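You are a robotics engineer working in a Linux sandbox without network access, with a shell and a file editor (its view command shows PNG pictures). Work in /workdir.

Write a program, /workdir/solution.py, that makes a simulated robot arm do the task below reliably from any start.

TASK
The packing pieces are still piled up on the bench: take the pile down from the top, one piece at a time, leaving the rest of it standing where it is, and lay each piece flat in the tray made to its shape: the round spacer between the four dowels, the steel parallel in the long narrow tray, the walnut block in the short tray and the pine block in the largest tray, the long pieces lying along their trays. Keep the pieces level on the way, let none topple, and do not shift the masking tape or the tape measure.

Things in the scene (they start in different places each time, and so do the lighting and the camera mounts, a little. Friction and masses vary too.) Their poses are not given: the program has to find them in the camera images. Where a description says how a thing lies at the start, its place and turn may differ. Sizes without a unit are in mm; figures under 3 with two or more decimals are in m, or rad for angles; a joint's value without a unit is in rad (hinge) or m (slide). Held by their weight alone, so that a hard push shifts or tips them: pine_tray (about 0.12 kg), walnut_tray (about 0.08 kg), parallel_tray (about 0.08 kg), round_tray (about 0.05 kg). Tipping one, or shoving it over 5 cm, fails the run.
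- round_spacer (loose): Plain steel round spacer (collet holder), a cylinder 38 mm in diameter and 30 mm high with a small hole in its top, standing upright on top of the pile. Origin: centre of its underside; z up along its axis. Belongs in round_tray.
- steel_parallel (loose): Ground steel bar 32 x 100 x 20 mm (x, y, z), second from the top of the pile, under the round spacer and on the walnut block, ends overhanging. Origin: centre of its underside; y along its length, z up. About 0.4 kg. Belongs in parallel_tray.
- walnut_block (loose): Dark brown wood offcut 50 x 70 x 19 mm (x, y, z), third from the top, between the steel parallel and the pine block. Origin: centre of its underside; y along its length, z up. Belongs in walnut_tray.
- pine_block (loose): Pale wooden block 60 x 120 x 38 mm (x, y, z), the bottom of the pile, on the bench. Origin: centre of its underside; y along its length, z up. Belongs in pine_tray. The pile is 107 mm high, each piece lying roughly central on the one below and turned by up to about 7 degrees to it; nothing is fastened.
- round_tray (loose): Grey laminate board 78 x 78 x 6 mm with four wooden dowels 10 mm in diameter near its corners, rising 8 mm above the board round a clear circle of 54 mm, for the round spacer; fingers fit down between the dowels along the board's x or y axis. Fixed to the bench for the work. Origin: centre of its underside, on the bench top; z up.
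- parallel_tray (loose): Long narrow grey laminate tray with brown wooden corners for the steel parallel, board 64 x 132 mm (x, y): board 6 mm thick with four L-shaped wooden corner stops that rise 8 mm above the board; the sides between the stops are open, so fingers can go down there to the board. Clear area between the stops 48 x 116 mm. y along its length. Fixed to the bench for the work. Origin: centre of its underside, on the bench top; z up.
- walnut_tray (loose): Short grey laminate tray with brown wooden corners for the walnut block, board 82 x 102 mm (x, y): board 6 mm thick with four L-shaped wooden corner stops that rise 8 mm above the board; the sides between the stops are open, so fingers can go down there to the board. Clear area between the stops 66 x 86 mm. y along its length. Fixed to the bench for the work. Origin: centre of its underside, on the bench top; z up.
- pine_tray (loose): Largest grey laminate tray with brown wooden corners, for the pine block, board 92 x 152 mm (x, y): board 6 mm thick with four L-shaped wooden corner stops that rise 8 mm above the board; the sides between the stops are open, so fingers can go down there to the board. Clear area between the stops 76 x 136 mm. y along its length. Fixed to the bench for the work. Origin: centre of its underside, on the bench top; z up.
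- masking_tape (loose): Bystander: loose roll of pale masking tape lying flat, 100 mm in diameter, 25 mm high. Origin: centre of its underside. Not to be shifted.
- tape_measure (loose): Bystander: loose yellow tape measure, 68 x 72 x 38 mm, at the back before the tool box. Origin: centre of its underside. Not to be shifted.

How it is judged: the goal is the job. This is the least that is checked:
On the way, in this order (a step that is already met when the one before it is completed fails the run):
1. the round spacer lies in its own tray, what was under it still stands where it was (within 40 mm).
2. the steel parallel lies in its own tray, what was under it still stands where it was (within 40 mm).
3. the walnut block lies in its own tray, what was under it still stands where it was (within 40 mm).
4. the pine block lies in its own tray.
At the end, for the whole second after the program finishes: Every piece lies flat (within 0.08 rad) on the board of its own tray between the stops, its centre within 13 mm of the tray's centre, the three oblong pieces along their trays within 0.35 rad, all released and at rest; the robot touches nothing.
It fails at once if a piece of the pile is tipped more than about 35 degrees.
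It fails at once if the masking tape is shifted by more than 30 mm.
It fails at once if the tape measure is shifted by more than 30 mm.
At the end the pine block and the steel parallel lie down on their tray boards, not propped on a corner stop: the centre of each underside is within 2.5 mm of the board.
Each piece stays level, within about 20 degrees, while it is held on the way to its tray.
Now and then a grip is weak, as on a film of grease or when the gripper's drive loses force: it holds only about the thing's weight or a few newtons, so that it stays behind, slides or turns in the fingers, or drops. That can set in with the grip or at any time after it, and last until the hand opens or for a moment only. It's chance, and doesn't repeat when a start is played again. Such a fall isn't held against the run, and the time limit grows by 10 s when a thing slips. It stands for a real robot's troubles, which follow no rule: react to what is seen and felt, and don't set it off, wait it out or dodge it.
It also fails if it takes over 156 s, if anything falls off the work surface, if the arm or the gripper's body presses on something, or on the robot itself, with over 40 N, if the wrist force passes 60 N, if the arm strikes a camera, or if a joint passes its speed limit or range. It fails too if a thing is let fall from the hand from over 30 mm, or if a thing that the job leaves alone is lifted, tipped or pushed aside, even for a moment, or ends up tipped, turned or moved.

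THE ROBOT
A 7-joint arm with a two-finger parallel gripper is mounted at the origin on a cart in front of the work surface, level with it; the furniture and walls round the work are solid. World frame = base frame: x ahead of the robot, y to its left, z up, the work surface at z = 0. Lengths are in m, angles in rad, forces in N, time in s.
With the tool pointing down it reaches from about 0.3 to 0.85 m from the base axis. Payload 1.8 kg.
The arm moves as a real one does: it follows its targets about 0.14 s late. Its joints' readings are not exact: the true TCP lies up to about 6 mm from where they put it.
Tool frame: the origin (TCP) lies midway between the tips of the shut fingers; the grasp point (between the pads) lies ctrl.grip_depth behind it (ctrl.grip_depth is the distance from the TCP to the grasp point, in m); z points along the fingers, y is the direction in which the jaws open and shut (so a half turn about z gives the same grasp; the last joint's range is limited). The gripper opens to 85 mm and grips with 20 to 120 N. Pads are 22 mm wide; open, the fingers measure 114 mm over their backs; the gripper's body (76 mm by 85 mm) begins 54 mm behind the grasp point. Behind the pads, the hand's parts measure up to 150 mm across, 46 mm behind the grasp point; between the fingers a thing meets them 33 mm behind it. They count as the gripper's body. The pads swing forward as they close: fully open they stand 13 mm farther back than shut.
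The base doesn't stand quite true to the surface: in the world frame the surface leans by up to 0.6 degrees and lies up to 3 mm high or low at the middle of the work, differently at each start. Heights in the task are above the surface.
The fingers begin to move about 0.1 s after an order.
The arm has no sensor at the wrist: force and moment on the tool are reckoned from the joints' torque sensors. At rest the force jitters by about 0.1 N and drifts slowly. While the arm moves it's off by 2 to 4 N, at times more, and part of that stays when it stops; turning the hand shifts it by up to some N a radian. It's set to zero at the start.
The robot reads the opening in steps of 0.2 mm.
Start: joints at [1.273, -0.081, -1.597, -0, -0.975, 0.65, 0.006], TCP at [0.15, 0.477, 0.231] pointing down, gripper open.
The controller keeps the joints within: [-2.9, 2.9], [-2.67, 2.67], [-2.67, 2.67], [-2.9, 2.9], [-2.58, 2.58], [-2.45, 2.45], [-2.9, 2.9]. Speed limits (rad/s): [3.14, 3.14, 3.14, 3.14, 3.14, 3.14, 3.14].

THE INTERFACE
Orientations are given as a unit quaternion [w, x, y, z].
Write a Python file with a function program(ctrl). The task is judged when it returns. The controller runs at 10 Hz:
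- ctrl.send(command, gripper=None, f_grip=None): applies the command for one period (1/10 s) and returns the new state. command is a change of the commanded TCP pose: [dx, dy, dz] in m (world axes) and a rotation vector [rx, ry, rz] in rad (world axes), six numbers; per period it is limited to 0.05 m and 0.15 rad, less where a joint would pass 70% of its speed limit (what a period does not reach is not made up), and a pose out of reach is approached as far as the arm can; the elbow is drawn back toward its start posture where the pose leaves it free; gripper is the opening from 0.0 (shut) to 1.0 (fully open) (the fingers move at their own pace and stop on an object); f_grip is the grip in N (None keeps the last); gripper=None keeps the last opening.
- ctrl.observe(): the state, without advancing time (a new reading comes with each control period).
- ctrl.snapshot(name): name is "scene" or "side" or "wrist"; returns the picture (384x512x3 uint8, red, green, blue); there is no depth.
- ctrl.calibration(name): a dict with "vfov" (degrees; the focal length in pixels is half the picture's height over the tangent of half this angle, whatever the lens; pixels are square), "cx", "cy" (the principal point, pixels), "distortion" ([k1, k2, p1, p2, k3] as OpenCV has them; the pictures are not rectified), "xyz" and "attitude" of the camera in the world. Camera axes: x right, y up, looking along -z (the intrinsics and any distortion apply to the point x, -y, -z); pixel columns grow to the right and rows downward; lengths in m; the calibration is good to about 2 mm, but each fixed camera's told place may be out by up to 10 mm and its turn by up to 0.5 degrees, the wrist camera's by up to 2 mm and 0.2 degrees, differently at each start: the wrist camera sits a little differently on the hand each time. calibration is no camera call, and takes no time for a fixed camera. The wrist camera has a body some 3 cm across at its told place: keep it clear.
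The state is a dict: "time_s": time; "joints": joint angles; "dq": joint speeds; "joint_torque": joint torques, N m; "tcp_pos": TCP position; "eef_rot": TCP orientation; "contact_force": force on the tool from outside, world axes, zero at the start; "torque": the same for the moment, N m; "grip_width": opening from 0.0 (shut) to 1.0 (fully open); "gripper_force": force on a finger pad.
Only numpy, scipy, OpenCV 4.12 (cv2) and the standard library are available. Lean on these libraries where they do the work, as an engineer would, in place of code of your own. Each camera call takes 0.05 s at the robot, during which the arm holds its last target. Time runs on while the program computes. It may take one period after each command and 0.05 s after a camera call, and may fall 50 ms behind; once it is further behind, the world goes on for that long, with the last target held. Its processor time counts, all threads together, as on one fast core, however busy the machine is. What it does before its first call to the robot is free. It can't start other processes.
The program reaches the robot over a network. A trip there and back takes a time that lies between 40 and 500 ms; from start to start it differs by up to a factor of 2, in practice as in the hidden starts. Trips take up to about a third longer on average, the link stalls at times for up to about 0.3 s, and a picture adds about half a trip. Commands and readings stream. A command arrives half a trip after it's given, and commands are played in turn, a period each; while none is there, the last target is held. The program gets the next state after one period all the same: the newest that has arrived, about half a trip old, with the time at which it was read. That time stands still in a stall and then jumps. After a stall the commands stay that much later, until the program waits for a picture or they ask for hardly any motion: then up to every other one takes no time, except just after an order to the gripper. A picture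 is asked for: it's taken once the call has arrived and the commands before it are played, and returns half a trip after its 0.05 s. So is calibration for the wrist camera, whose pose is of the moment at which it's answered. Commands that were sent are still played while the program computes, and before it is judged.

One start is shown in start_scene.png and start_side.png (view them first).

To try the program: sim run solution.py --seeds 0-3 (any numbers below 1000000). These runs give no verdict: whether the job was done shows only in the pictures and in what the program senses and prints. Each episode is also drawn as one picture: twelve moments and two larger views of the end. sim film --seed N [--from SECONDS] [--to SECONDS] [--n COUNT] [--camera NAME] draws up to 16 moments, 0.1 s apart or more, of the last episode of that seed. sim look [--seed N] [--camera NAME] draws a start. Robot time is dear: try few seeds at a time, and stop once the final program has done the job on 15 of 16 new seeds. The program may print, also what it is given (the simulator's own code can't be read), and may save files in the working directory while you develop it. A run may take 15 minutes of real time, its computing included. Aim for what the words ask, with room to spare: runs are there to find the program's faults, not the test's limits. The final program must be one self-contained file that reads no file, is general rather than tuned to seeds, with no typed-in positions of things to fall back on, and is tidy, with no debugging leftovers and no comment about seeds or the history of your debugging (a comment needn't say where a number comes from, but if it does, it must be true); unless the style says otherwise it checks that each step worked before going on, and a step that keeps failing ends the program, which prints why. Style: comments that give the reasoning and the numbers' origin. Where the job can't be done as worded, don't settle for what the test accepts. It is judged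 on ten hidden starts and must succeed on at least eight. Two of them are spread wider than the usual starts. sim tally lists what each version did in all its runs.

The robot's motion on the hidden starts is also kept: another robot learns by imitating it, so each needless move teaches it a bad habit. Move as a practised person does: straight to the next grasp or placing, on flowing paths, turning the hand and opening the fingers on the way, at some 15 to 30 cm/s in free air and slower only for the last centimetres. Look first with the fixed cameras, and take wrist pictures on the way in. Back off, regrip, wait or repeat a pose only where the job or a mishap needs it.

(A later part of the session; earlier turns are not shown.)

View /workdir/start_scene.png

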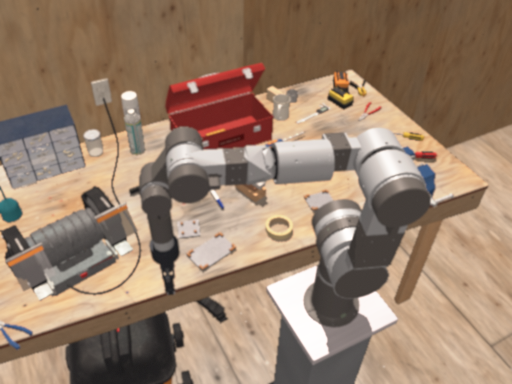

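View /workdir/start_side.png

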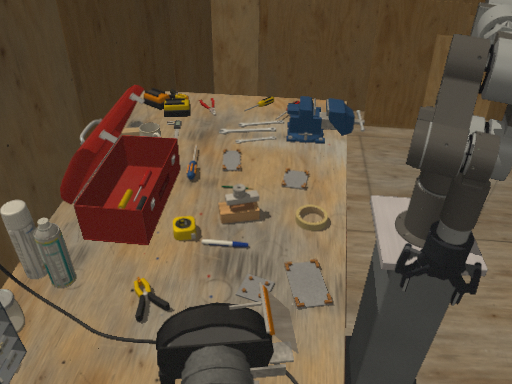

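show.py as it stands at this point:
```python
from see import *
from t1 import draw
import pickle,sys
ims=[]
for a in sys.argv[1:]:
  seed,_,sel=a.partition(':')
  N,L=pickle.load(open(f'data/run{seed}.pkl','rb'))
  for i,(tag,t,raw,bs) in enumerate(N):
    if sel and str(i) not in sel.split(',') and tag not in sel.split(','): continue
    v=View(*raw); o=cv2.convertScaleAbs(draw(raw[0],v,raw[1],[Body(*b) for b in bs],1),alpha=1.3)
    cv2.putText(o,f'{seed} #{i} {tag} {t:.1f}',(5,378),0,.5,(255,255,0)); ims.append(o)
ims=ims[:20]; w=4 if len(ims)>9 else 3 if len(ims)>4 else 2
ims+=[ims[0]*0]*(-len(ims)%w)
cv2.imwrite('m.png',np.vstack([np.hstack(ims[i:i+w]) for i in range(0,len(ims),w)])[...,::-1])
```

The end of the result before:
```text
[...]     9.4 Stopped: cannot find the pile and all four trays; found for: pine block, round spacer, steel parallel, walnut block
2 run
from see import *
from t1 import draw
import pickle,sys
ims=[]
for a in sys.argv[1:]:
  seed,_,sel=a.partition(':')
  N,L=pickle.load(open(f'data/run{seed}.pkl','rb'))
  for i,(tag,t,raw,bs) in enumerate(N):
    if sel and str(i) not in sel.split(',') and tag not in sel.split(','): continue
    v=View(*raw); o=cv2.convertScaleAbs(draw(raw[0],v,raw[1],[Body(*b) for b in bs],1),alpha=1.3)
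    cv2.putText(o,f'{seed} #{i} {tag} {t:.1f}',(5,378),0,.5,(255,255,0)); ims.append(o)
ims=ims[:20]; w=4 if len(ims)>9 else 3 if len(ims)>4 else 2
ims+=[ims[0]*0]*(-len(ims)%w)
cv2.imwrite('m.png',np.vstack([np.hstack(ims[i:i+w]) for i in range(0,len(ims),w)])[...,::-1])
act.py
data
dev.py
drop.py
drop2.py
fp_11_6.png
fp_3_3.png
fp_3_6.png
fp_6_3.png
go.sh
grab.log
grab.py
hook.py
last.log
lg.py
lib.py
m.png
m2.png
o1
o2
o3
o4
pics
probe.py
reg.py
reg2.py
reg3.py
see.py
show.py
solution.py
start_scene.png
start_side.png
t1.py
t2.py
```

```bash
cd /workdir && cat hook.py; sim look --seed 209 --camera side; sim look --seed 210 --camera side; python3 show.py 209:1,4,7,11 210:0,4,8,12; cat reg.py
```

View /workdir/m.png

```text

import pickle, copy, traceback, builtins
NOTES=[];LOG=[];CUR={}
_vi=View.__init__
def _init(self,picture,cal,cp,hidden=()):
    _vi(self,picture,cal,cp,hidden); self.raw=(picture,cal,cp,hidden)
View.__init__=_init
def note(view,bodies,tag): NOTES.append((tag,LOG[-1][0]['time_s'] if LOG else 0,view.raw,[(b.parts,b.pose.copy(),b.symmetry) for b in bodies]))
def print(*a): builtins.print('%.1f'%(LOG[-1][0]['time_s'] if LOG else 0),*[str(x).replace('np.float64','') for x in a])
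_program=program
class Spy:
    def __init__(s,c): s.c=c
    def __getattr__(s,n): return getattr(s.c,n)
    def send(s,command,gripper=None,f_grip=None):
        if 'meddle' in globals(): gripper,f_grip=meddle(command,gripper,f_grip)
        st=s.c.send(command,gripper=gripper,f_grip=f_grip); LOG.append((st,np.array(command),gripper)); return st
def program(ctrl):
    import zlib
    name='data/r%08x.pkl'%zlib.crc32(ctrl.calibration('side')['xyz'].tobytes())
    try: _program(Spy(ctrl))
    except Exception: builtins.print(traceback.format_exc())
    builtins.print('FILE',name); pickle.dump((NOTES,LOG),open(name,'wb'))
picture: /workdir/pics/look_15.png
picture: /workdir/pics/look_16.png
import sys,pickle,time,builtins
exec(open('see.py').read()+open('act.py').read())
from t1 import draw
def note(*a): pass
old={0.11:TINT['pine block'],0.22:TINT['walnut block'],-0.1:TINT[SPACER],-0.15:TINT['board'],0.35:TINT['stop']}
rng=np.random.default_rng(0); P=builtins.print
def print(*a): pass
class A: pass
names=list(PIECES)
for s in map(int,sys.argv[1:]):
    N,L=pickle.load(open(f'data/run{s}.pkl','rb')); J=Job.__new__(Job); J.pieces={n:make_piece(n) for n in PIECES}; J.arm=A()
    for i,(tag,t,raw,bs) in enumerate(N):
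        v=View(*raw); B=[Body([(p,old.get(c,c)) for p,c in b[0]],b[1],b[2]) for b in bs]
        f=lambda b:(b.pose[:3,3]*1e3).round(1).tolist()+[round(float(np.degrees(yaw_of(b.pose))))]
        if tag=='pile':
            J.stacked=names[::-1][:len(B)]
            if len(B)==4:
                pile=make_pile(); pile.pose=pose(*B[1].xy+rng.normal(0,.01,2),0,yaw_of(B[1].pose))
                c=search(v,pile,pile.xy-.04,pile.xy+.04,yaw_of(pile.pose)+steps(.45,.09),.003); ok=J.fit_pile(v,c[0][1]); ex=round(float(c[0][0]),2)
            else: ok=J.fit_pile(v); ex=''
            sc=[J.pieces[n] for n in J.stacked]; keep=[b.pose for b in sc]
            su=fine_fit(v,sc,{b:(.002,.002,0,0,0,.01) for b in sc},.005); z=sc[0].pose[2,3]
            for b,k in zip(sc,keep): b.pose=k
            P(s,i,'pile',ok,ex,'z%.1f'%(z*1e3),[(f(b)[:2]+f(b)[3:],round(float(su[b]),2)) for b in sc])
        if tag=='tray':
            n=[k for k in PIECES if abs(PIECES[k][2]-B[1].parts[0][0][:,2].max())<1e-6][0]
            hb=raw[3][0]; R=np.stack([hb[4]-hb[0],hb[2]-hb[0],hb[1]-hb[0]],1); R/=np.linalg.norm(R,axis=0); H=np.eye(4);H[:3,:3]=R;H[:3,3]=hb.mean(0)-.095*R[:,2]
            J.arm.hand=H; g=pose(z=-TIP_HEIGHT[n]+tip_retreat(PIECES[n][1])); pc=J.pieces[n]; kp=pc.pose; pc.pose=H@g
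            tr=B[0]; t0=tr.pose; tr.pose=t0@pose(*rng.uniform(-.018,.018,2),rng.uniform(-.004,.004),rng.uniform(-.1,.1))
            grid_fit(v,[tr,pc],tr,x=.024,y=.024,yaw=.15); su=fine_fit(v,[tr,pc],{tr:flat_freedom(tr,.004)})[tr]
            g2,sure=J.measure_held(v,n,[tr,pc],g); s2=fine_fit(v,[tr,pc],{pc:(0,)*6})[pc]; pc.pose=kp
            P(s,i,'   tray',n[:5],(as_six(np.linalg.inv(t0)@tr.pose)*1e3).round(1)[[0,1,2,5]],round(su,2),'held',(as_six(g2)*1e3).round(1)[[0,1,2,4]],round(s2,2))
        if tag=='seat':
            tr,pc=B; grid_fit(v,B,pc,x=.008,y=.006,yaw=.05); su=fine_fit(v,B,{b:flat_freedom(b,.002) for b in B})
            P(s,i,'       seat',(as_six(np.linalg.inv(tr.pose)@pc.pose)*1e3).round(1)[:3],[round(float(x),2) for x in su.values()])
```

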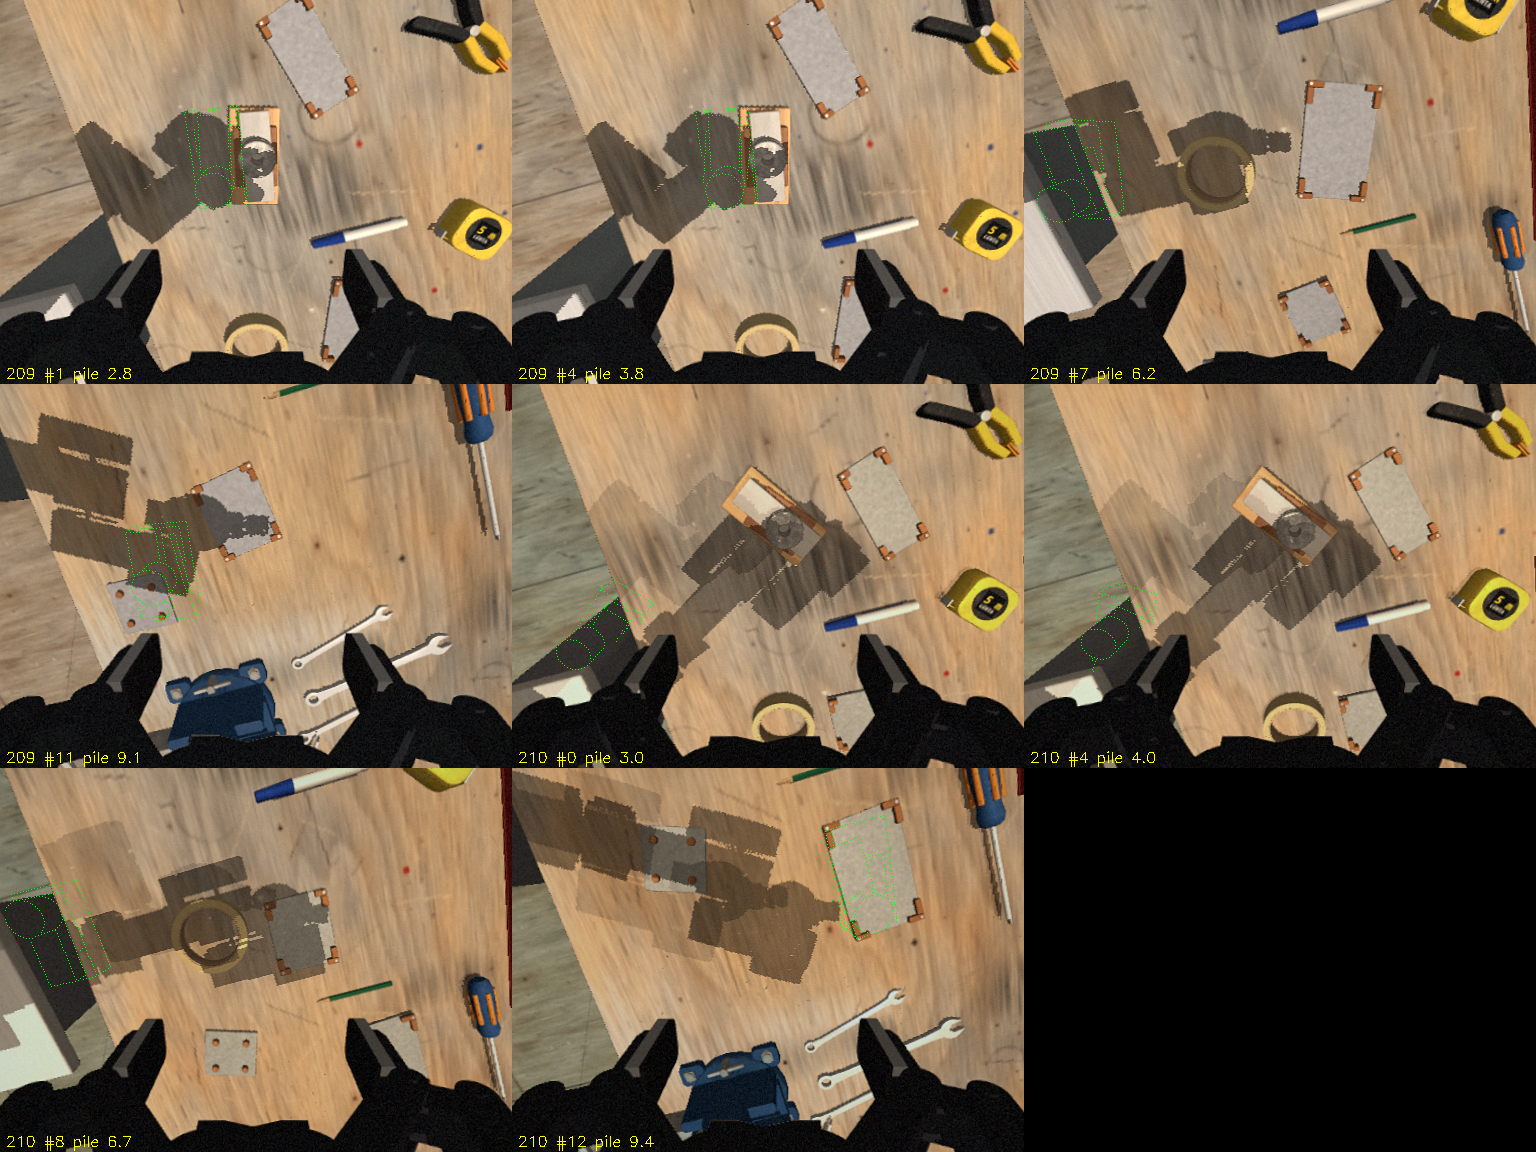

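View /workdir/pics/look_15.png

View /workdir/pics/look_16.png

```bash
cd /workdir && ls data | tr '\n' ' '; cat grab.py lib.py t1.py t2.py
```

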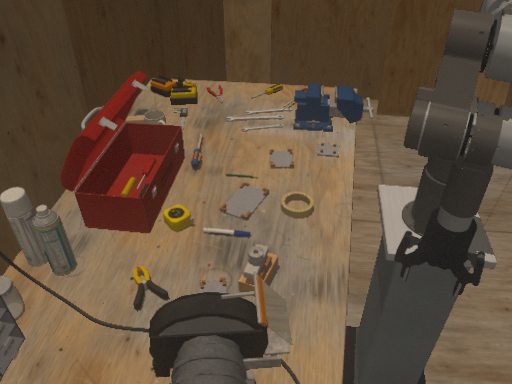

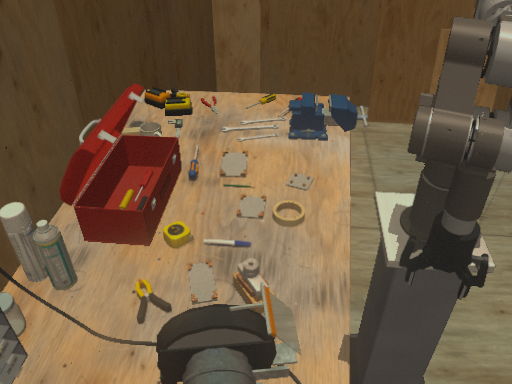

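```text
fix0.pkl fix1.pkl fix10.pkl fix11.pkl fix12.pkl fix13.pkl fix14.pkl fix15.pkl fix16.pkl fix17.pkl fix18.pkl fix19.pkl fix2.pkl fix20.pkl fix21.pkl fix22.pkl fix23.pkl fix3.pkl fix4.pkl fix5.pkl fix6.pkl fix7.pkl fix8.pkl fix9.pkl p1799215499.pkl run0.pkl run1.pkl run10.pkl run104.pkl run105.pkl run11.pkl run12.pkl run13.pkl run14.pkl run15.pkl run16.pkl run17.pkl run18.pkl run19.pkl run2.pkl run20.pkl run209.pkl run21.pkl run210.pkl run22.pkl run23.pkl run24.pkl run25.pkl run3.pkl run4.pkl run5.pkl run6.pkl run7.pkl run8.pkl run9.pkl s17992155956.pkl s17992155958.pkl import pickle, zlib
def program(ctrl):
    out={n:(ctrl.snapshot(n),ctrl.calibration(n)) for n in ('side','scene')}
    name='data/f%08x.pkl'%zlib.crc32(out['side'][1]['xyz'].tobytes()); print(name)
    pickle.dump(out,open(name,'wb'))
import numpy as np, cv2, pickle, glob
from scipy.spatial.transform import Rotation as Rot
def quat(q): return Rot.from_quat([q[1],q[2],q[3],q[0]])
class Cam:
    def __init__(s,c):
        s.f=192/np.tan(np.radians(c['vfov'])/2); s.c=np.array([c['cx'],c['cy']]); s.k=c['distortion'][0]
        s.p=np.array(c['xyz']); s.R=quat(c['attitude']).as_matrix()@np.diag([1,-1,-1])
    def proj(s,P):
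        Q=(P-s.p)@s.R; n=Q[...,:2]/Q[...,2:]; r=(n**2).sum(-1,keepdims=True)
        return s.c+s.f*n*(1+s.k*np.minimum(r,2))
def ortho(im,cam,z=0,res=0.001,xr=(0.2,0.85),yr=(-0.5,0.5)):
    X,Y=np.meshgrid(np.arange(xr[1],xr[0],-res),np.arange(yr[1],yr[0],-res),indexing='ij')
    uv=cam.proj(np.stack([X,Y,X*0+z],-1)).astype('f4')
    return cv2.remap(im,uv[...,0],uv[...,1],cv2.INTER_CUBIC)
from see import *
import pickle,time
def draw(pic,view,cal,bodies,s=2):
    K=np.array([[view.focal,0,view.centre[0]],[0,view.focal,view.centre[1]],[0,0,1]])
    im=cv2.resize(cv2.undistort(pic,K,cal['distortion']),None,fx=s,fy=s,interpolation=cv2.INTER_CUBIC)
    for b,(p,n,c) in visible_edges(view,bodies,bodies).items():
        for u in view.project(apply(b.pose,p)): cv2.circle(im,tuple(np.round((u+.5)*s-.5).astype(int).tolist()),0,(0,255,0),-1)
    return im
if __name__=='__main__':
  ims=[]
  for s in range(24):
    pic,c=pickle.load(open(f'data/fix{s}.pkl','rb'))['side']
    t=time.process_time()
    v=View(pic,c,from_quaternion(c['xyz'],c['attitude'])); bs=[];out=''
    for n in TRAYS:
        b=make_tray(n); r=search(v,b,(.27,-.42),(.78,.42),all_yaws(b),.004); b.pose=r[0][1]; bs.append(b)
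        out+=f' {n[:4]} {r[0][0]:.2f}/{r[1][0]:.2f} ({b.xy[0]:.2f},{b.xy[1]:.2f})'
    t1=time.process_time()
    b=make_pile(); r=[]
    for x in (.27,.525):
        for y in np.arange(-.42,.41,.28): r+=search(v,b,(x,y),(x+.255,y+.28),all_yaws(b),.006)
    r.sort(key=lambda a:-a[0]); b.pose=r[0][1]; r2=[a for a in r if np.linalg.norm(a[1][:2,3]-b.xy)>.08]
    print(s,out,f'pile {r[0][0]:.2f}/{r2[0][0]:.2f}',b.xy.round(2),round(t1-t,2),round(time.process_time()-t1,2))
    ims.append(draw(pic,v,c,bs+[b])[220:660,300:760])
  cv2.imwrite('m.png',np.vstack([np.hstack(ims[i:i+4]) for i in range(0,16,4)])[...,::-1])
from see import *
from t1 import draw
import pickle,time,glob
ims=[]
for f in sorted(glob.glob('data/s*')):
  d=pickle.load(open(f,'rb'))
  for pic,c,st in d['w']:
    hand=from_quaternion(st['tcp_pos'],st['eef_rot'])@FLIP
    t=time.process_time()
    v=View(pic,c,from_quaternion(c['xyz'],c['attitude']),[apply(hand,b) for b in hand_outline(.085)]); bs=[]
    print('view',round(time.process_time()-t,3))
    for n in TRAYS:
        b=make_tray(n); r=search(v,b,(.27,-.42),(.78,.42),all_yaws(b),.004); b.pose=r[0][1]
        if r[0][0]>.55:
            t=time.process_time()
            grid_fit(v,[b],b,(.008,.008,0,0,0,.1),(.002,.002,1,1,1,.035)); t1=time.process_time()
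            su=fine_fit(v,[b],{b:(.01,.01,.005,0,0,.1)}); bs.append(b)
            print('  ',n,round(r[0][0],2),(b.pose[:3,3]*1e3).round(1),round(np.degrees(yaw_of(b.pose)),1),round(su[b],2),round(t1-t,3),round(time.process_time()-t1,3))
    b=make_pile(); r=[]
    for x in np.arange(.27,.7,.13):
        for y in np.arange(-.42,.41,.14): r+=search(v,b,(x,y),(x+.13,y+.14),all_yaws(b),.006)
    r.sort(key=lambda a:-a[0]); print('  pile',r[0][0])
    if r[0][0]>.7:
        ps={}
        for n in reversed(PIECES):
            ps[n]=make_piece(n); ps[n].pose=r[0][1]@pose(z=height_in_pile(n))
        sc=list(ps.values()); t=time.process_time()
        for n in ['steel parallel','pine block','walnut block','round spacer']:
            grid_fit(v,sc,ps[n],(.02,.012,0,0,0,.25*(n!=SPACER)),(.002,.002,1,1,1,.05))
        t1=time.process_time()
        su=fine_fit(v,sc,{b:(.01,.01,0,0,0,.1*(n!=SPACER)) for n,b in ps.items()},.005)
        for n,b in ps.items(): print('    ',n,(b.pose[:3,3]*1e3).round(1),round(np.degrees(yaw_of(b.pose)),1),round(su[b],2),round(t1-t,3),round(time.process_time()-t1,3))
        bs+=sc
    o=draw(pic,v,c,bs); o[cv2.resize(v.clear,None,fx=2,fy=2)==0,2]+=60; ims.append(o)
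cv2.imwrite('m.png',np.vstack([np.hstack([ims[0],ims[3]]),np.hstack([ims[8],ims[9]])])[...,::-1])
```

```bash
cd /workdir && for r in 209-210 300-329; do sim run grab.py --seeds $r > grab.log 2>&1; awk '/^seed [0-9]+:/{s=$2; sub(":","",s)} /data\/f/{print $1, "data/fix" s ".pkl"}' grab.log | xargs -r -L1 mv; done
cat > side.py <<'E'
import sys,pickle,glob,re,time
exec(open('see.py').read()+open('act.py').read())
from t1 import draw
ims=[]
for s in sorted(int(re.findall(r'\d+',f)[0]) for f in glob.glob('data/fix*.pkl')):
    pic,c=pickle.load(open(f'data/fix{s}.pkl','rb'))['side']
    class C:
        def calibration(s,n): return c
        def snapshot(s,n): return pic
    J=Job.__new__(Job); J.ctrl=C(); J.things={**{n:make_tray(n) for n in PIECES},PILE:make_pile()}; J.found=set(); J.read_layout()
    v=View(pic,c,from_quaternion(c['xyz'],c['attitude']))
    m=J.candidates(v,PILE); b=m[0]
    o=[a for a in m if np.linalg.norm(a[1][:2,3]-b[1][:2,3])>.07][0]
    print(s,'%.2f'%b[0],b[1][:2,3].round(2),'next %.2f'%o[0],o[1][:2,3].round(2),'missing',set(J.things)-J.found or '')
E
python3 side.py
```

```bash
cd /workdir && cat > look.py <<'E'
import sys,pickle,glob,re,time
exec(open('see.py').read()+open('act.py').read())
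ims=[]
for s,i,c in ((209,1,(.485,.29)),(210,0,(.52,.30))):
    N,L=pickle.load(open(f'data/run{s}.pkl','rb')); v=View(*N[i][2]); p=make_pile(); c=np.array(c)
    print([(round(float(a),2),b[:2,3].round(3),round(np.degrees(yaw_of(b)))) for a,b in search(v,p,c-.05,c+.05,all_yaws(p),.006)])
    w=v.warmth-np.median(v.warmth); a=np.uint8(np.clip(128+w*400,0,255))
    ims.append(cv2.resize(np.hstack([N[i][2][0][...,::-1],cv2.cvtColor(a,cv2.COLOR_GRAY2BGR)]),None,fx=1.5,fy=1.5))
cv2.imwrite('m.png',np.vstack(ims))
E
python3 look.py
```

View /workdir/m.png

```text
0 0.89 [ 0.52 -0.31] next 0.71 [0.68 0.11] missing 
1 0.73 [ 0.48 -0.34] next 0.69 [0.45 0.32] missing {'steel parallel', 'pile'}
2 0.91 [ 0.59 -0.31] next 0.72 [ 0.52 -0.3 ] missing 
3 0.86 [0.54 0.02] next 0.70 [ 0.49 -0.36] missing 
4 0.89 [ 0.38 -0.23] next 0.76 [ 0.55 -0.15] missing {'steel parallel'}
5 0.67 [ 0.57 -0.34] next 0.62 [ 0.32 -0.21] missing {'pile'}
6 0.92 [ 0.49 -0.32] next 0.64 [ 0.32 -0.16] missing 
7 0.93 [0.66 0.03] next 0.74 [ 0.4  -0.18] missing 
8 0.87 [0.6  0.03] next 0.70 [ 0.51 -0.22] missing {'pine block'}
9 0.85 [ 0.46 -0.25] next 0.69 [ 0.58 -0.31] missing {'pine block'}
10 0.88 [ 0.59 -0.01] next 0.78 [ 0.33 -0.15] missing 
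11 0.91 [ 0.54 -0.24] next 0.61 [ 0.48 -0.36] missing 
12 0.90 [ 0.51 -0.32] next 0.65 [ 0.63 -0.39] missing 
13 0.90 [ 0.52 -0.28] next 0.71 [ 0.34 -0.18] missing {'pine block'}
14 0.91 [0.61 0.02] next 0.73 [ 0.59 -0.35] missing 
15 0.89 [ 0.61 -0.01] next 0.74 [ 0.49 -0.33] missing 
16 0.90 [ 0.55 -0.04] next 0.76 [ 0.52 -0.36] missing 
17 0.88 [0.41 0.27] next 0.75 [ 0.51 -0.36] missing 
18 0.87 [0.6  0.25] next 0.72 [ 0.61 -0.16] missing {'round spacer'}
19 0.91 [0.66 0.02] next 0.67 [ 0.64 -0.37] missing {'pine block'}
20 0.91 [ 0.38 -0.39] next 0.68 [ 0.63 -0.39] missing 
21 0.83 [ 0.49 -0.19] next 0.66 [ 0.59 -0.36] missing {'round spacer'}
22 0.87 [0.6  0.03] next 0.68 [ 0.58 -0.24] missing {'pine block'}
23 0.86 [ 0.54 -0.31] next 0.67 [0.36 0.39] missing 
209 0.72 [0.5  0.28] next 0.71 [ 0.3  -0.24] missing {'steel parallel', 'pile'}
210 0.74 [ 0.52 -0.35] next 0.69 [ 0.61 -0.15] missing {'pile'}
300 0.88 [0.38 0.18] next 0.74 [ 0.36 -0.24] missing 
301 0.74 [ 0.51 -0.35] next 0.63 [ 0.33 -0.18] missing {'pile'}
302 0.93 [0.43 0.21] next 0.69 [ 0.58 -0.34] missing {'pine block'}
303 0.84 [ 0.58 -0.06] next 0.74 [ 0.52 -0.35] missing 
304 0.93 [ 0.71 -0.04] next 0.68 [ 0.49 -0.28] missing 
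305 0.94 [ 0.49 -0.04] next 0.73 [ 0.61 -0.18] missing {'round spacer'}
306 0.78 [ 0.68 -0.24] next 0.69 [ 0.56 -0.36] missing {'pile'}
307 0.91 [0.63 0.31] next 0.71 [ 0.56 -0.15] missing {'walnut block'}
308 0.75 [ 0.51 -0.34] next 0.71 [ 0.58 -0.36] missing {'pile'}
309 0.88 [ 0.57 -0.28] next 0.78 [ 0.33 -0.17] missing {'walnut block'}
310 0.89 [0.53 0.24] next 0.70 [ 0.52 -0.25] missing 
311 0.70 [0.67 0.08] next 0.69 [ 0.51 -0.22] missing {'pile'}
312 0.91 [ 0.61 -0.06] next 0.79 [ 0.41 -0.24] missing 
313 0.93 [ 0.63 -0.31] next 0.73 [ 0.49 -0.34] missing 
314 0.90 [ 0.55 -0.26] next 0.73 [ 0.31 -0.19] missing {'pine block'}
315 0.86 [ 0.6  -0.32] next 0.72 [ 0.52 -0.33] missing {'steel parallel', 'walnut block'}
316 0.87 [ 0.49 -0.34] next 0.68 [ 0.62 -0.4 ] missing 
317 0.90 [ 0.59 -0.35] next 0.63 [ 0.31 -0.23] missing {'round spacer'}
318 0.92 [ 0.32 -0.29] next 0.76 [ 0.48 -0.13] missing {'walnut block'}
319 0.72 [0.4  0.32] next 0.71 [ 0.49 -0.33] missing {'walnut block', 'pile'}
320 0.87 [ 0.61 -0.06] next 0.73 [ 0.52 -0.16] missing {'steel parallel'}
321 0.94 [0.42 0.24] next 0.68 [ 0.44 -0.34] missing {'walnut block'}
322 0.91 [0.63 0.02] next 0.72 [ 0.52 -0.36] missing {'pine block'}
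323 0.90 [ 0.64 -0.01] next 0.70 [ 0.54 -0.37] missing {'round spacer'}
324 0.86 [0.52 0.26] next 0.74 [ 0.51 -0.33] missing 
325 0.84 [ 0.42 -0.34] next 0.74 [ 0.53 -0.19] missing {'round spacer'}
326 0.89 [ 0.52 -0.31] next 0.72 [ 0.32 -0.22] missing 
327 0.86 [ 0.43 -0.15] next 0.76 [ 0.52 -0.34] missing 
328 0.84 [ 0.52 -0.27] next 0.67 [ 0.44 -0.3 ] missing 
329 0.91 [ 0.49 -0.28] next 0.65 [ 0.62 -0.39] missing
```

```text
[(0.63, array([0.489, 0.288]), 80), (0.48, array([0.435, 0.3  ]), 80), (0.38, array([0.537, 0.27 ]), 80)]
[(0.7, array([0.506, 0.316]), 120)]
```

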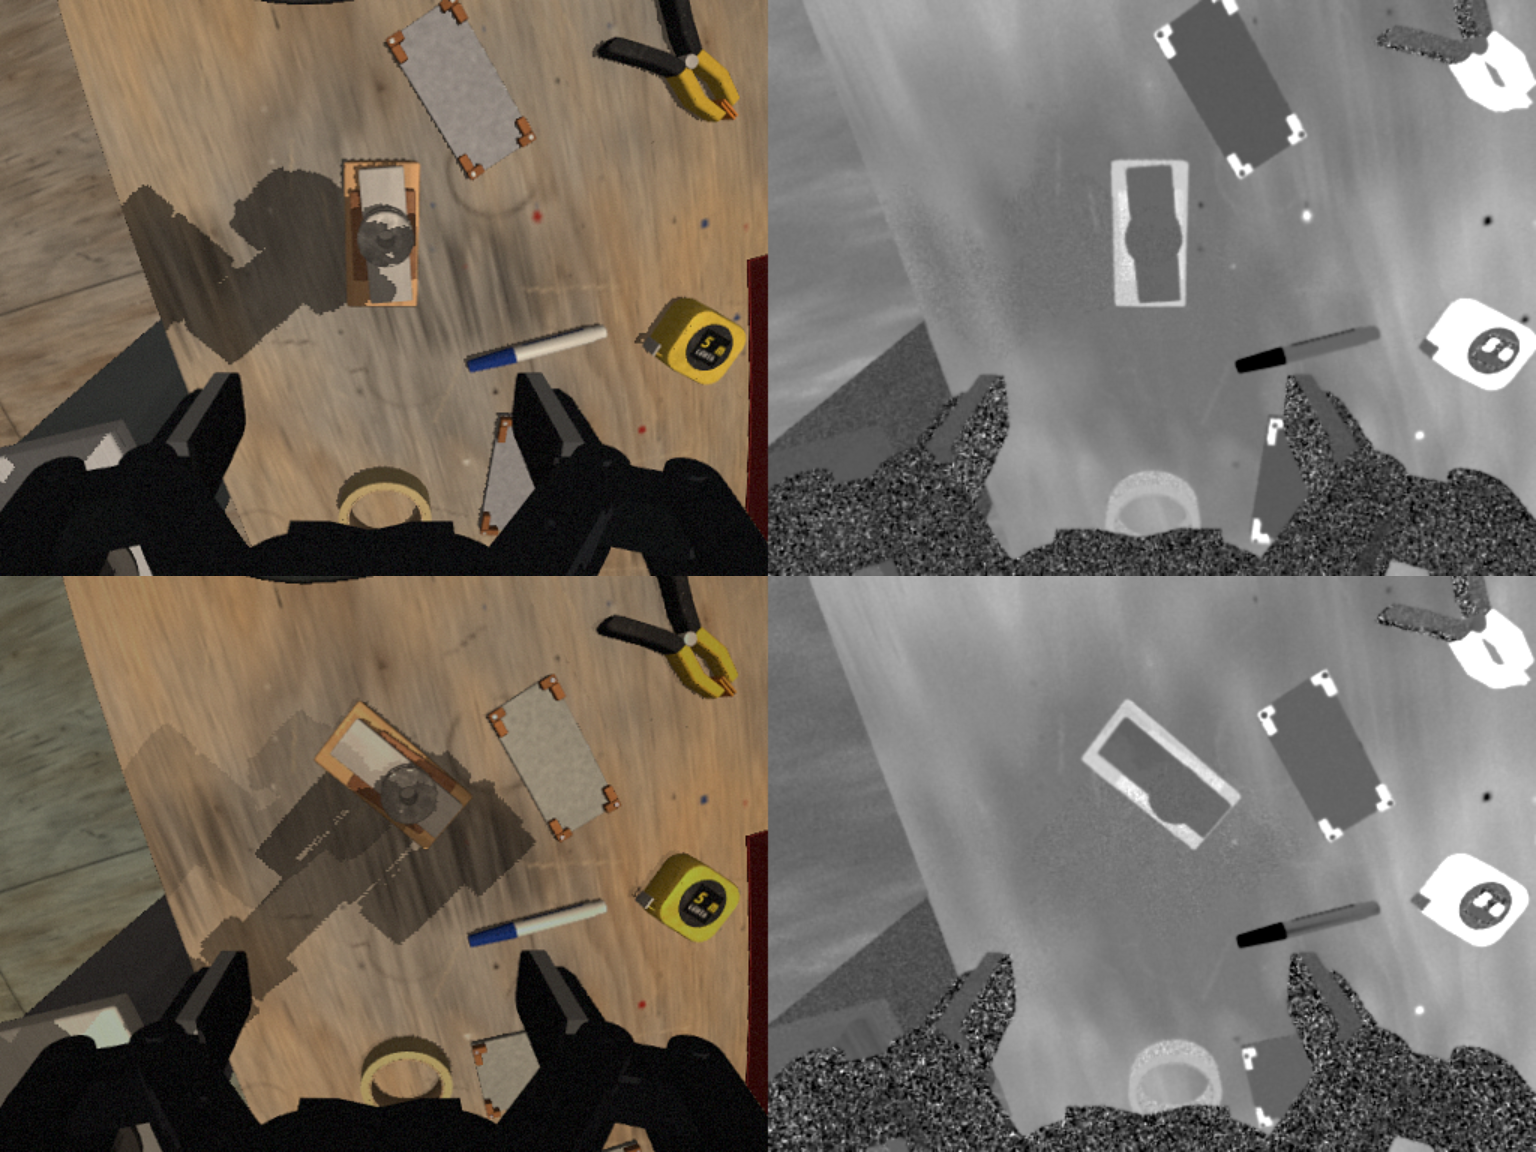

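```bash
cd /workdir && cat > grab2.py <<'E'
import pickle, zlib
def program(ctrl):
    name='data/f%08x.pkl'%zlib.crc32(ctrl.calibration('side')['xyz'].tobytes()); print(name)
    arm=Arm(ctrl); out=[]
    for l in LOOKOUTS[:1]:
        arm.move(l); arm.step(); pic=ctrl.snapshot('wrist'); arm.state=ctrl.observe(); h=arm.hand
        out.append((pic,arm.calibration,h@arm.mount,[apply(h,p) for p in hand_outline(arm.width)]))
    pickle.dump(out,open(name,'wb'))
E
python3 - <<'E'
import pickle,cv2,numpy as np
ims=[]
for s in (1,5,301,306,308,311,319,21,328):
    p=pickle.load(open(f'/workdir/data/fix{s}.pkl','rb'))['side'][0][100:350,140:390]
    p=cv2.resize(p,None,fx=2,fy=2,interpolation=cv2.INTER_CUBIC); cv2.putText(p,str(s),(5,20),0,.7,(255,255,0),2); ims.append(p)
cv2.imwrite('/workdir/m.png',np.vstack([np.hstack(ims[i:i+3]) for i in (0,3,6)])[...,::-1])
E
```

View /workdir/m.png

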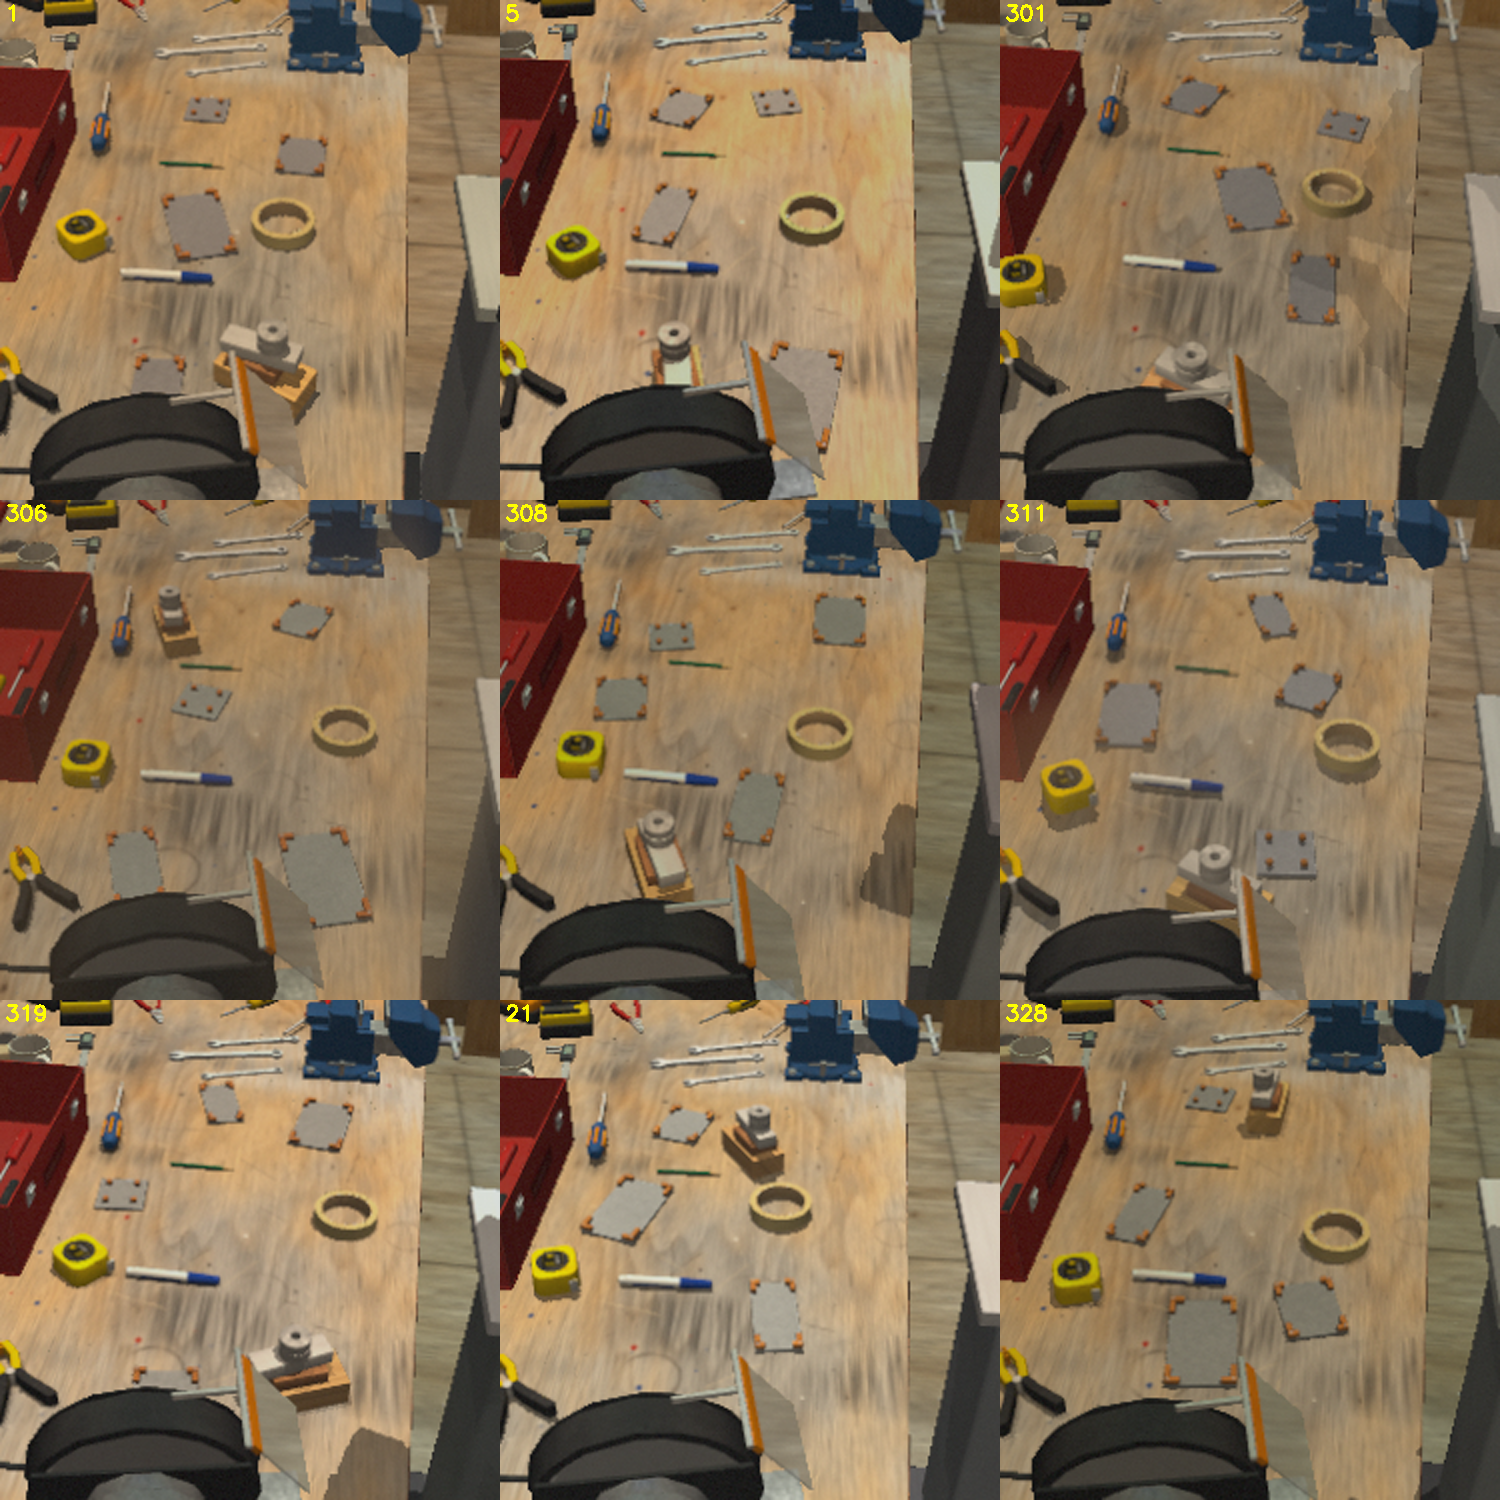

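```bash
cd /workdir && cat see.py act.py | grep -v '#DEV' | cat - grab2.py > grabl.py; sim run grabl.py --seeds 1,5,300,301,302,307,308,310,311,319,321,324 > grab.log 2>&1; awk '/^seed [0-9]+:/{s=$2; sub(":","",s)} /data\/f/{print $1, "data/lk" s ".pkl"}' grab.log | xargs -r -L1 mv; ls data/lk*; head -3 grab.log
python3 - <<'E'
import pickle
for s,i in ((209,1),(210,0)):
    N,L=pickle.load(open(f'/workdir/data/run{s}.pkl','rb')); pickle.dump([N[i][2]],open(f'/workdir/data/lk{s}.pkl','wb'))
E
cat > lk.py <<'E'
import sys,pickle,glob,re,time,builtins
src=open('see.py').read()+open('act.py').read()
for a in sys.argv[1:]:
    o,n=a.split('=>'); assert o in src,o; src=src.replace(o,n)
exec(src)
from t1 import draw
P=builtins.print
def note(*a): pass
def print(*a): pass
ims=[]
for s in sorted(int(re.findall(r'\d+',f)[0]) for f in glob.glob('data/lk*.pkl')):
    raw=pickle.load(open(f'data/lk{s}.pkl','rb'))[0]; v=View(*raw)
    J=Job.__new__(Job); J.pieces={n:make_piece(n) for n in PIECES}; J.things={**{n:make_tray(n) for n in PIECES},PILE:make_pile()}; J.stacked=list(reversed(PIECES))
    t=time.process_time(); m=J.candidates(v,PILE); t=time.process_time()-t
    out=[];best=None
    for sc,p in m[:4]:
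        ok=J.fit_pile(v,p); out.append('%.2f %s %s'%(sc,p[:2,3].round(2),'OK' if ok else '--'))
        if best is None: best=draw(raw[0],v,raw[1],[J.pieces[n] for n in J.stacked],1)
    P(s,'%.2fs'%t,' | '.join(out)); ims.append(best)
ims+=[ims[0]*0]*(-len(ims)%4)
cv2.imwrite('m.png',np.vstack([np.hstack(ims[i:i+4]) for i in range(0,len(ims),4)])[...,::-1])
E
python3 lk.py; echo; python3 lk.py 'plane = min(top, 0.04) / 2=>plane = top / 2'
```

```text
data/lk1.pkl
data/lk300.pkl
data/lk301.pkl
data/lk302.pkl
data/lk307.pkl
data/lk308.pkl
data/lk310.pkl
data/lk311.pkl
data/lk319.pkl
data/lk321.pkl
data/lk324.pkl
data/lk5.pkl
seed 1: ran (4.07 s)
  peaks (forces smoothed over 0.04 s; joint_speed as a share of its limit): {'wrist_N': 0.88, 'joint_speed': 0.19}
  printed:
1 0.28s 0.68 [0.44 0.32] OK | 0.62 [0.26 0.25] -- | 0.51 [0.75 0.05] -- | 0.51 [0.41 0.02] --
5 0.39s 0.79 [0.56 0.37] OK | 0.77 [0.28 0.34] -- | 0.74 [0.29 0.44] -- | 0.65 [0.27 0.3 ] --
209 0.24s 0.67 [0.44 0.29] -- | 0.61 [0.26 0.25] -- | 0.58 [0.4  0.02] -- | 0.56 [0.55 0.41] --
210 0.27s 0.60 [0.26 0.24] -- | 0.57 [0.3  0.44] -- | 0.56 [0.41 0.02] -- | 0.56 [0.61 0.32] --
300 0.26s 0.85 [0.38 0.18] OK | 0.54 [0.39 0.02] -- | 0.53 [0.26 0.25] -- | 0.47 [0.75 0.15] --
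301 0.35s 0.63 [0.52 0.39] OK | 0.61 [0.26 0.25] -- | 0.56 [0.52 0.38] OK | 0.55 [0.52 0.33] --
302 0.24s 0.88 [0.43 0.2 ] OK | 0.77 [0.28 0.34] -- | 0.75 [0.29 0.44] -- | 0.62 [0.27 0.3 ] --
307 0.31s 0.68 [0.62 0.3 ] OK | 0.56 [0.26 0.25] -- | 0.52 [0.64 0.35] -- | 0.46 [0.58 0.29] --
308 0.25s 0.69 [0.29 0.44] -- | 0.61 [0.57 0.32] OK | 0.55 [0.26 0.24] -- | 0.54 [0.39 0.02] --
310 0.31s 0.87 [0.53 0.24] OK | 0.64 [0.52 0.25] OK | 0.56 [0.4  0.02] -- | 0.54 [0.36 0.03] --
311 0.26s 0.67 [0.5  0.35] OK | 0.54 [0.26 0.25] -- | 0.54 [0.39 0.03] -- | 0.53 [0.36 0.04] --
319 0.25s 0.62 [0.41 0.32] OK | 0.49 [0.72 0.16] -- | 0.48 [0.3  0.44] -- | 0.47 [0.54 0.39] --
321 0.28s 0.83 [0.41 0.25] OK | 0.64 [0.28 0.42] -- | 0.53 [0.76 0.15] -- | 0.50 [0.39 0.25] OK
324 0.25s 0.85 [0.53 0.26] OK | 0.76 [0.27 0.29] -- | 0.76 [0.27 0.34] -- | 0.74 [0.29 0.44] --

1 0.27s 0.64 [0.44 0.32] OK | 0.63 [0.26 0.25] -- | 0.53 [0.4 0.3] -- | 0.51 [0.42 0.02] --
5 0.24s 0.75 [0.56 0.37] OK | 0.75 [0.28 0.34] -- | 0.73 [0.3  0.44] -- | 0.65 [0.28 0.3 ] --
209 0.23s 0.67 [0.44 0.3 ] -- | 0.62 [0.26 0.25] -- | 0.59 [0.4  0.02] -- | 0.56 [0.56 0.41] --
210 0.24s 0.63 [0.26 0.24] -- | 0.58 [0.3  0.44] -- | 0.57 [0.42 0.02] -- | 0.53 [0.46 0.3 ] --
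300 0.24s 0.83 [0.37 0.19] OK | 0.60 [0.39 0.19] OK | 0.57 [0.26 0.24] -- | 0.55 [0.39 0.02] --
301 0.24s 0.72 [0.52 0.38] OK | 0.64 [0.26 0.25] -- | 0.62 [0.52 0.38] OK | 0.52 [0.5  0.34] --
302 0.22s 0.89 [0.43 0.2 ] OK | 0.75 [0.28 0.32] -- | 0.74 [0.3  0.44] -- | 0.63 [0.28 0.3 ] --
307 0.21s 0.68 [0.62 0.31] OK | 0.62 [0.26 0.25] -- | 0.51 [0.63 0.35] -- | 0.48 [0.62 0.3 ] OK
308 0.22s 0.71 [0.29 0.41] -- | 0.61 [0.57 0.33] OK | 0.58 [0.27 0.24] -- | 0.56 [0.37 0.04] --
310 0.31s 0.86 [0.54 0.24] OK | 0.69 [0.52 0.24] OK | 0.57 [0.26 0.23] -- | 0.57 [0.36 0.04] --
311 0.25s 0.70 [0.5  0.35] OK | 0.59 [0.26 0.25] -- | 0.59 [0.39 0.04] -- | 0.54 [0.36 0.04] --
319 0.30s 0.64 [0.41 0.32] OK | 0.49 [0.3  0.44] -- | 0.47 [0.26 0.25] -- | 0.46 [0.54 0.38] --
321 0.24s 0.84 [0.42 0.24] OK | 0.65 [0.29 0.42] -- | 0.52 [0.75 0.15] -- | 0.50 [0.26 0.24] --
324 0.26s 0.84 [0.53 0.25] OK | 0.75 [0.28 0.3 ] -- | 0.72 [0.3  0.44] -- | 0.66 [0.52 0.26] OK
```

```bash
cd /workdir && python3 lk.py '0.3 * view.eye[2] + 0.04=>0.22 * view.eye[2]'; echo;  python3 lk.py 'return Body([(points + (0, 0, height_in_pile(name)), tint)=>return Body([(points + (0, 0, height_in_pile(name)), tint if tint.real>0 else 0j)'; echo;  python3 lk.py '0.3 * view.eye[2] + 0.04=>0.22 * view.eye[2]' 'return Body([(points + (0, 0, height_in_pile(name)), tint)=>return Body([(points + (0, 0, height_in_pile(name)), tint if tint.real>0 else 0j)'
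```

```text
1 0.53s 0.74 [0.43 0.32] OK | 0.70 [0.44 0.32] OK | 0.64 [0.26 0.25] -- | 0.52 [0.75 0.05] --
5 0.55s 0.76 [0.29 0.44] -- | 0.75 [0.28 0.35] -- | 0.75 [0.56 0.37] OK | 0.74 [0.28 0.34] --
209 0.55s 0.63 [0.26 0.25] -- | 0.60 [0.49 0.29] OK | 0.60 [0.44 0.29] -- | 0.53 [0.44 0.3 ] --
210 0.51s 0.62 [0.26 0.25] -- | 0.56 [0.3  0.44] -- | 0.55 [0.51 0.31] OK | 0.54 [0.46 0.29] --
300 0.55s 0.90 [0.38 0.18] OK | 0.74 [0.38 0.18] OK | 0.65 [0.34 0.21] -- | 0.54 [0.26 0.25] --
301 0.51s 0.81 [0.52 0.38] OK | 0.67 [0.51 0.34] -- | 0.62 [0.26 0.25] -- | 0.58 [0.52 0.38] OK
302 0.52s 0.90 [0.43 0.2 ] OK | 0.82 [0.43 0.19] OK | 0.76 [0.28 0.33] -- | 0.75 [0.28 0.35] --
307 0.59s 0.85 [0.62 0.31] OK | 0.58 [0.26 0.25] -- | 0.57 [0.64 0.35] -- | 0.55 [0.61 0.31] OK
308 0.53s 0.68 [0.29 0.41] -- | 0.68 [0.57 0.33] OK | 0.61 [0.28 0.35] -- | 0.58 [0.26 0.25] --
310 0.51s 0.88 [0.54 0.24] OK | 0.66 [0.52 0.25] OK | 0.51 [0.26 0.24] -- | 0.50 [0.36 0.03] --
311 0.58s 0.71 [0.5  0.35] OK | 0.61 [0.49 0.31] -- | 0.56 [0.26 0.25] -- | 0.55 [0.7  0.08] --
319 0.56s 0.63 [0.41 0.32] OK | 0.47 [0.43 0.28] -- | 0.47 [0.3  0.44] -- | 0.45 [0.26 0.25] --
321 0.61s 0.84 [0.42 0.25] OK | 0.66 [0.43 0.24] OK | 0.62 [0.28 0.41] -- | 0.55 [0.28 0.35] --
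324 0.52s 0.84 [0.53 0.26] OK | 0.74 [0.27 0.29] -- | 0.74 [0.28 0.34] -- | 0.72 [0.28 0.35] --

1 0.25s 0.73 [0.41 0.02] -- | 0.68 [0.44 0.32] OK | 0.62 [0.75 0.05] -- | 0.53 [0.39 0.03] --
5 0.27s 0.80 [0.56 0.38] OK | 0.70 [0.39 0.04] -- | 0.69 [0.52 0.37] -- | 0.68 [0.28 0.34] --
209 0.30s 0.83 [0.4  0.02] -- | 0.76 [0.44 0.29] -- | 0.69 [0.39 0.02] -- | 0.58 [0.44 0.3 ] --
210 0.32s 0.79 [0.41 0.02] -- | 0.68 [0.3  0.44] -- | 0.62 [0.46 0.29] -- | 0.61 [0.39 0.02] --
300 0.26s 0.86 [0.38 0.19] OK | 0.69 [0.39 0.02] -- | 0.59 [0.37 0.05] -- | 0.53 [0.78 0.21] --
301 0.24s 0.67 [0.39 0.02] -- | 0.66 [0.39 0.02] -- | 0.60 [0.52 0.33] -- | 0.59 [0.33 0.04] --
302 0.24s 0.91 [0.43 0.2 ] OK | 0.68 [0.28 0.34] -- | 0.61 [0.3  0.44] -- | 0.59 [0.39 0.02] --
307 0.24s 0.64 [0.63 0.35] -- | 0.59 [0.62 0.31] OK | 0.59 [0.31 0.44] -- | 0.58 [0.4  0.02] --
308 0.26s 0.74 [0.39 0.04] -- | 0.69 [0.39 0.04] -- | 0.66 [0.28 0.34] -- | 0.65 [0.3  0.44] --
310 0.24s 0.89 [0.53 0.24] OK | 0.70 [0.36 0.03] -- | 0.70 [0.52 0.25] OK | 0.63 [0.4  0.02] --
311 0.28s 0.75 [0.36 0.04] -- | 0.73 [0.39 0.03] -- | 0.71 [0.5  0.35] OK | 0.62 [0.49 0.31] --
319 0.28s 0.64 [0.3  0.44] -- | 0.62 [0.41 0.32] OK | 0.58 [0.39 0.02] -- | 0.54 [0.74 0.18] --
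321 0.24s 0.84 [0.42 0.25] OK | 0.66 [0.39 0.02] -- | 0.66 [0.27 0.34] -- | 0.64 [0.38 0.04] --
324 0.26s 0.86 [0.53 0.26] OK | 0.76 [0.42 0.01] -- | 0.68 [0.52 0.27] OK | 0.67 [0.27 0.29] --

1 0.68s 0.80 [0.44 0.32] OK | 0.72 [0.44 0.32] OK | 0.66 [0.44 0.01] -- | 0.62 [0.75 0.05] --
5 0.69s 0.76 [0.56 0.38] OK | 0.69 [0.3  0.44] -- | 0.68 [0.28 0.34] -- | 0.67 [0.28 0.35] --
209 0.68s 0.70 [0.39 0.02] -- | 0.68 [0.43 0.01] -- | 0.64 [0.44 0.29] -- | 0.64 [0.44 0.3 ] --
210 0.54s 0.70 [0.43 0.01] -- | 0.68 [0.3  0.44] -- | 0.64 [0.46 0.29] -- | 0.64 [0.42 0.02] --
300 0.59s 0.89 [0.38 0.19] OK | 0.70 [0.38 0.18] OK | 0.67 [0.34 0.21] -- | 0.63 [0.38 0.05] --
301 0.61s 0.75 [0.51 0.34] -- | 0.73 [0.52 0.38] OK | 0.67 [0.39 0.02] -- | 0.60 [0.53 0.38] OK
302 0.70s 0.92 [0.43 0.2 ] OK | 0.85 [0.43 0.2 ] OK | 0.67 [0.28 0.35] -- | 0.67 [0.28 0.34] --
307 0.56s 0.82 [0.62 0.31] OK | 0.68 [0.63 0.35] -- | 0.62 [0.61 0.31] OK | 0.57 [0.6  0.36] --
308 0.52s 0.70 [0.38 0.04] -- | 0.65 [0.28 0.35] -- | 0.65 [0.28 0.34] -- | 0.65 [0.3  0.44] --
310 0.50s 0.89 [0.54 0.24] OK | 0.72 [0.52 0.25] OK | 0.66 [0.37 0.03] -- | 0.52 [0.31 0.44] --
311 0.46s 0.74 [0.5  0.35] OK | 0.73 [0.37 0.04] -- | 0.72 [0.49 0.31] -- | 0.50 [0.54 0.39] --
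319 0.65s 0.66 [0.41 0.32] OK | 0.62 [0.43 0.28] -- | 0.60 [0.31 0.44] -- | 0.54 [0.3  0.35] --
321 0.71s 0.84 [0.42 0.25] OK | 0.70 [0.43 0.24] OK | 0.66 [0.28 0.35] -- | 0.64 [0.27 0.34] --
324 0.67s 0.85 [0.53 0.26] OK | 0.74 [0.52 0.26] OK | 0.73 [0.52 0.27] OK | 0.69 [0.43 0.01] --
```

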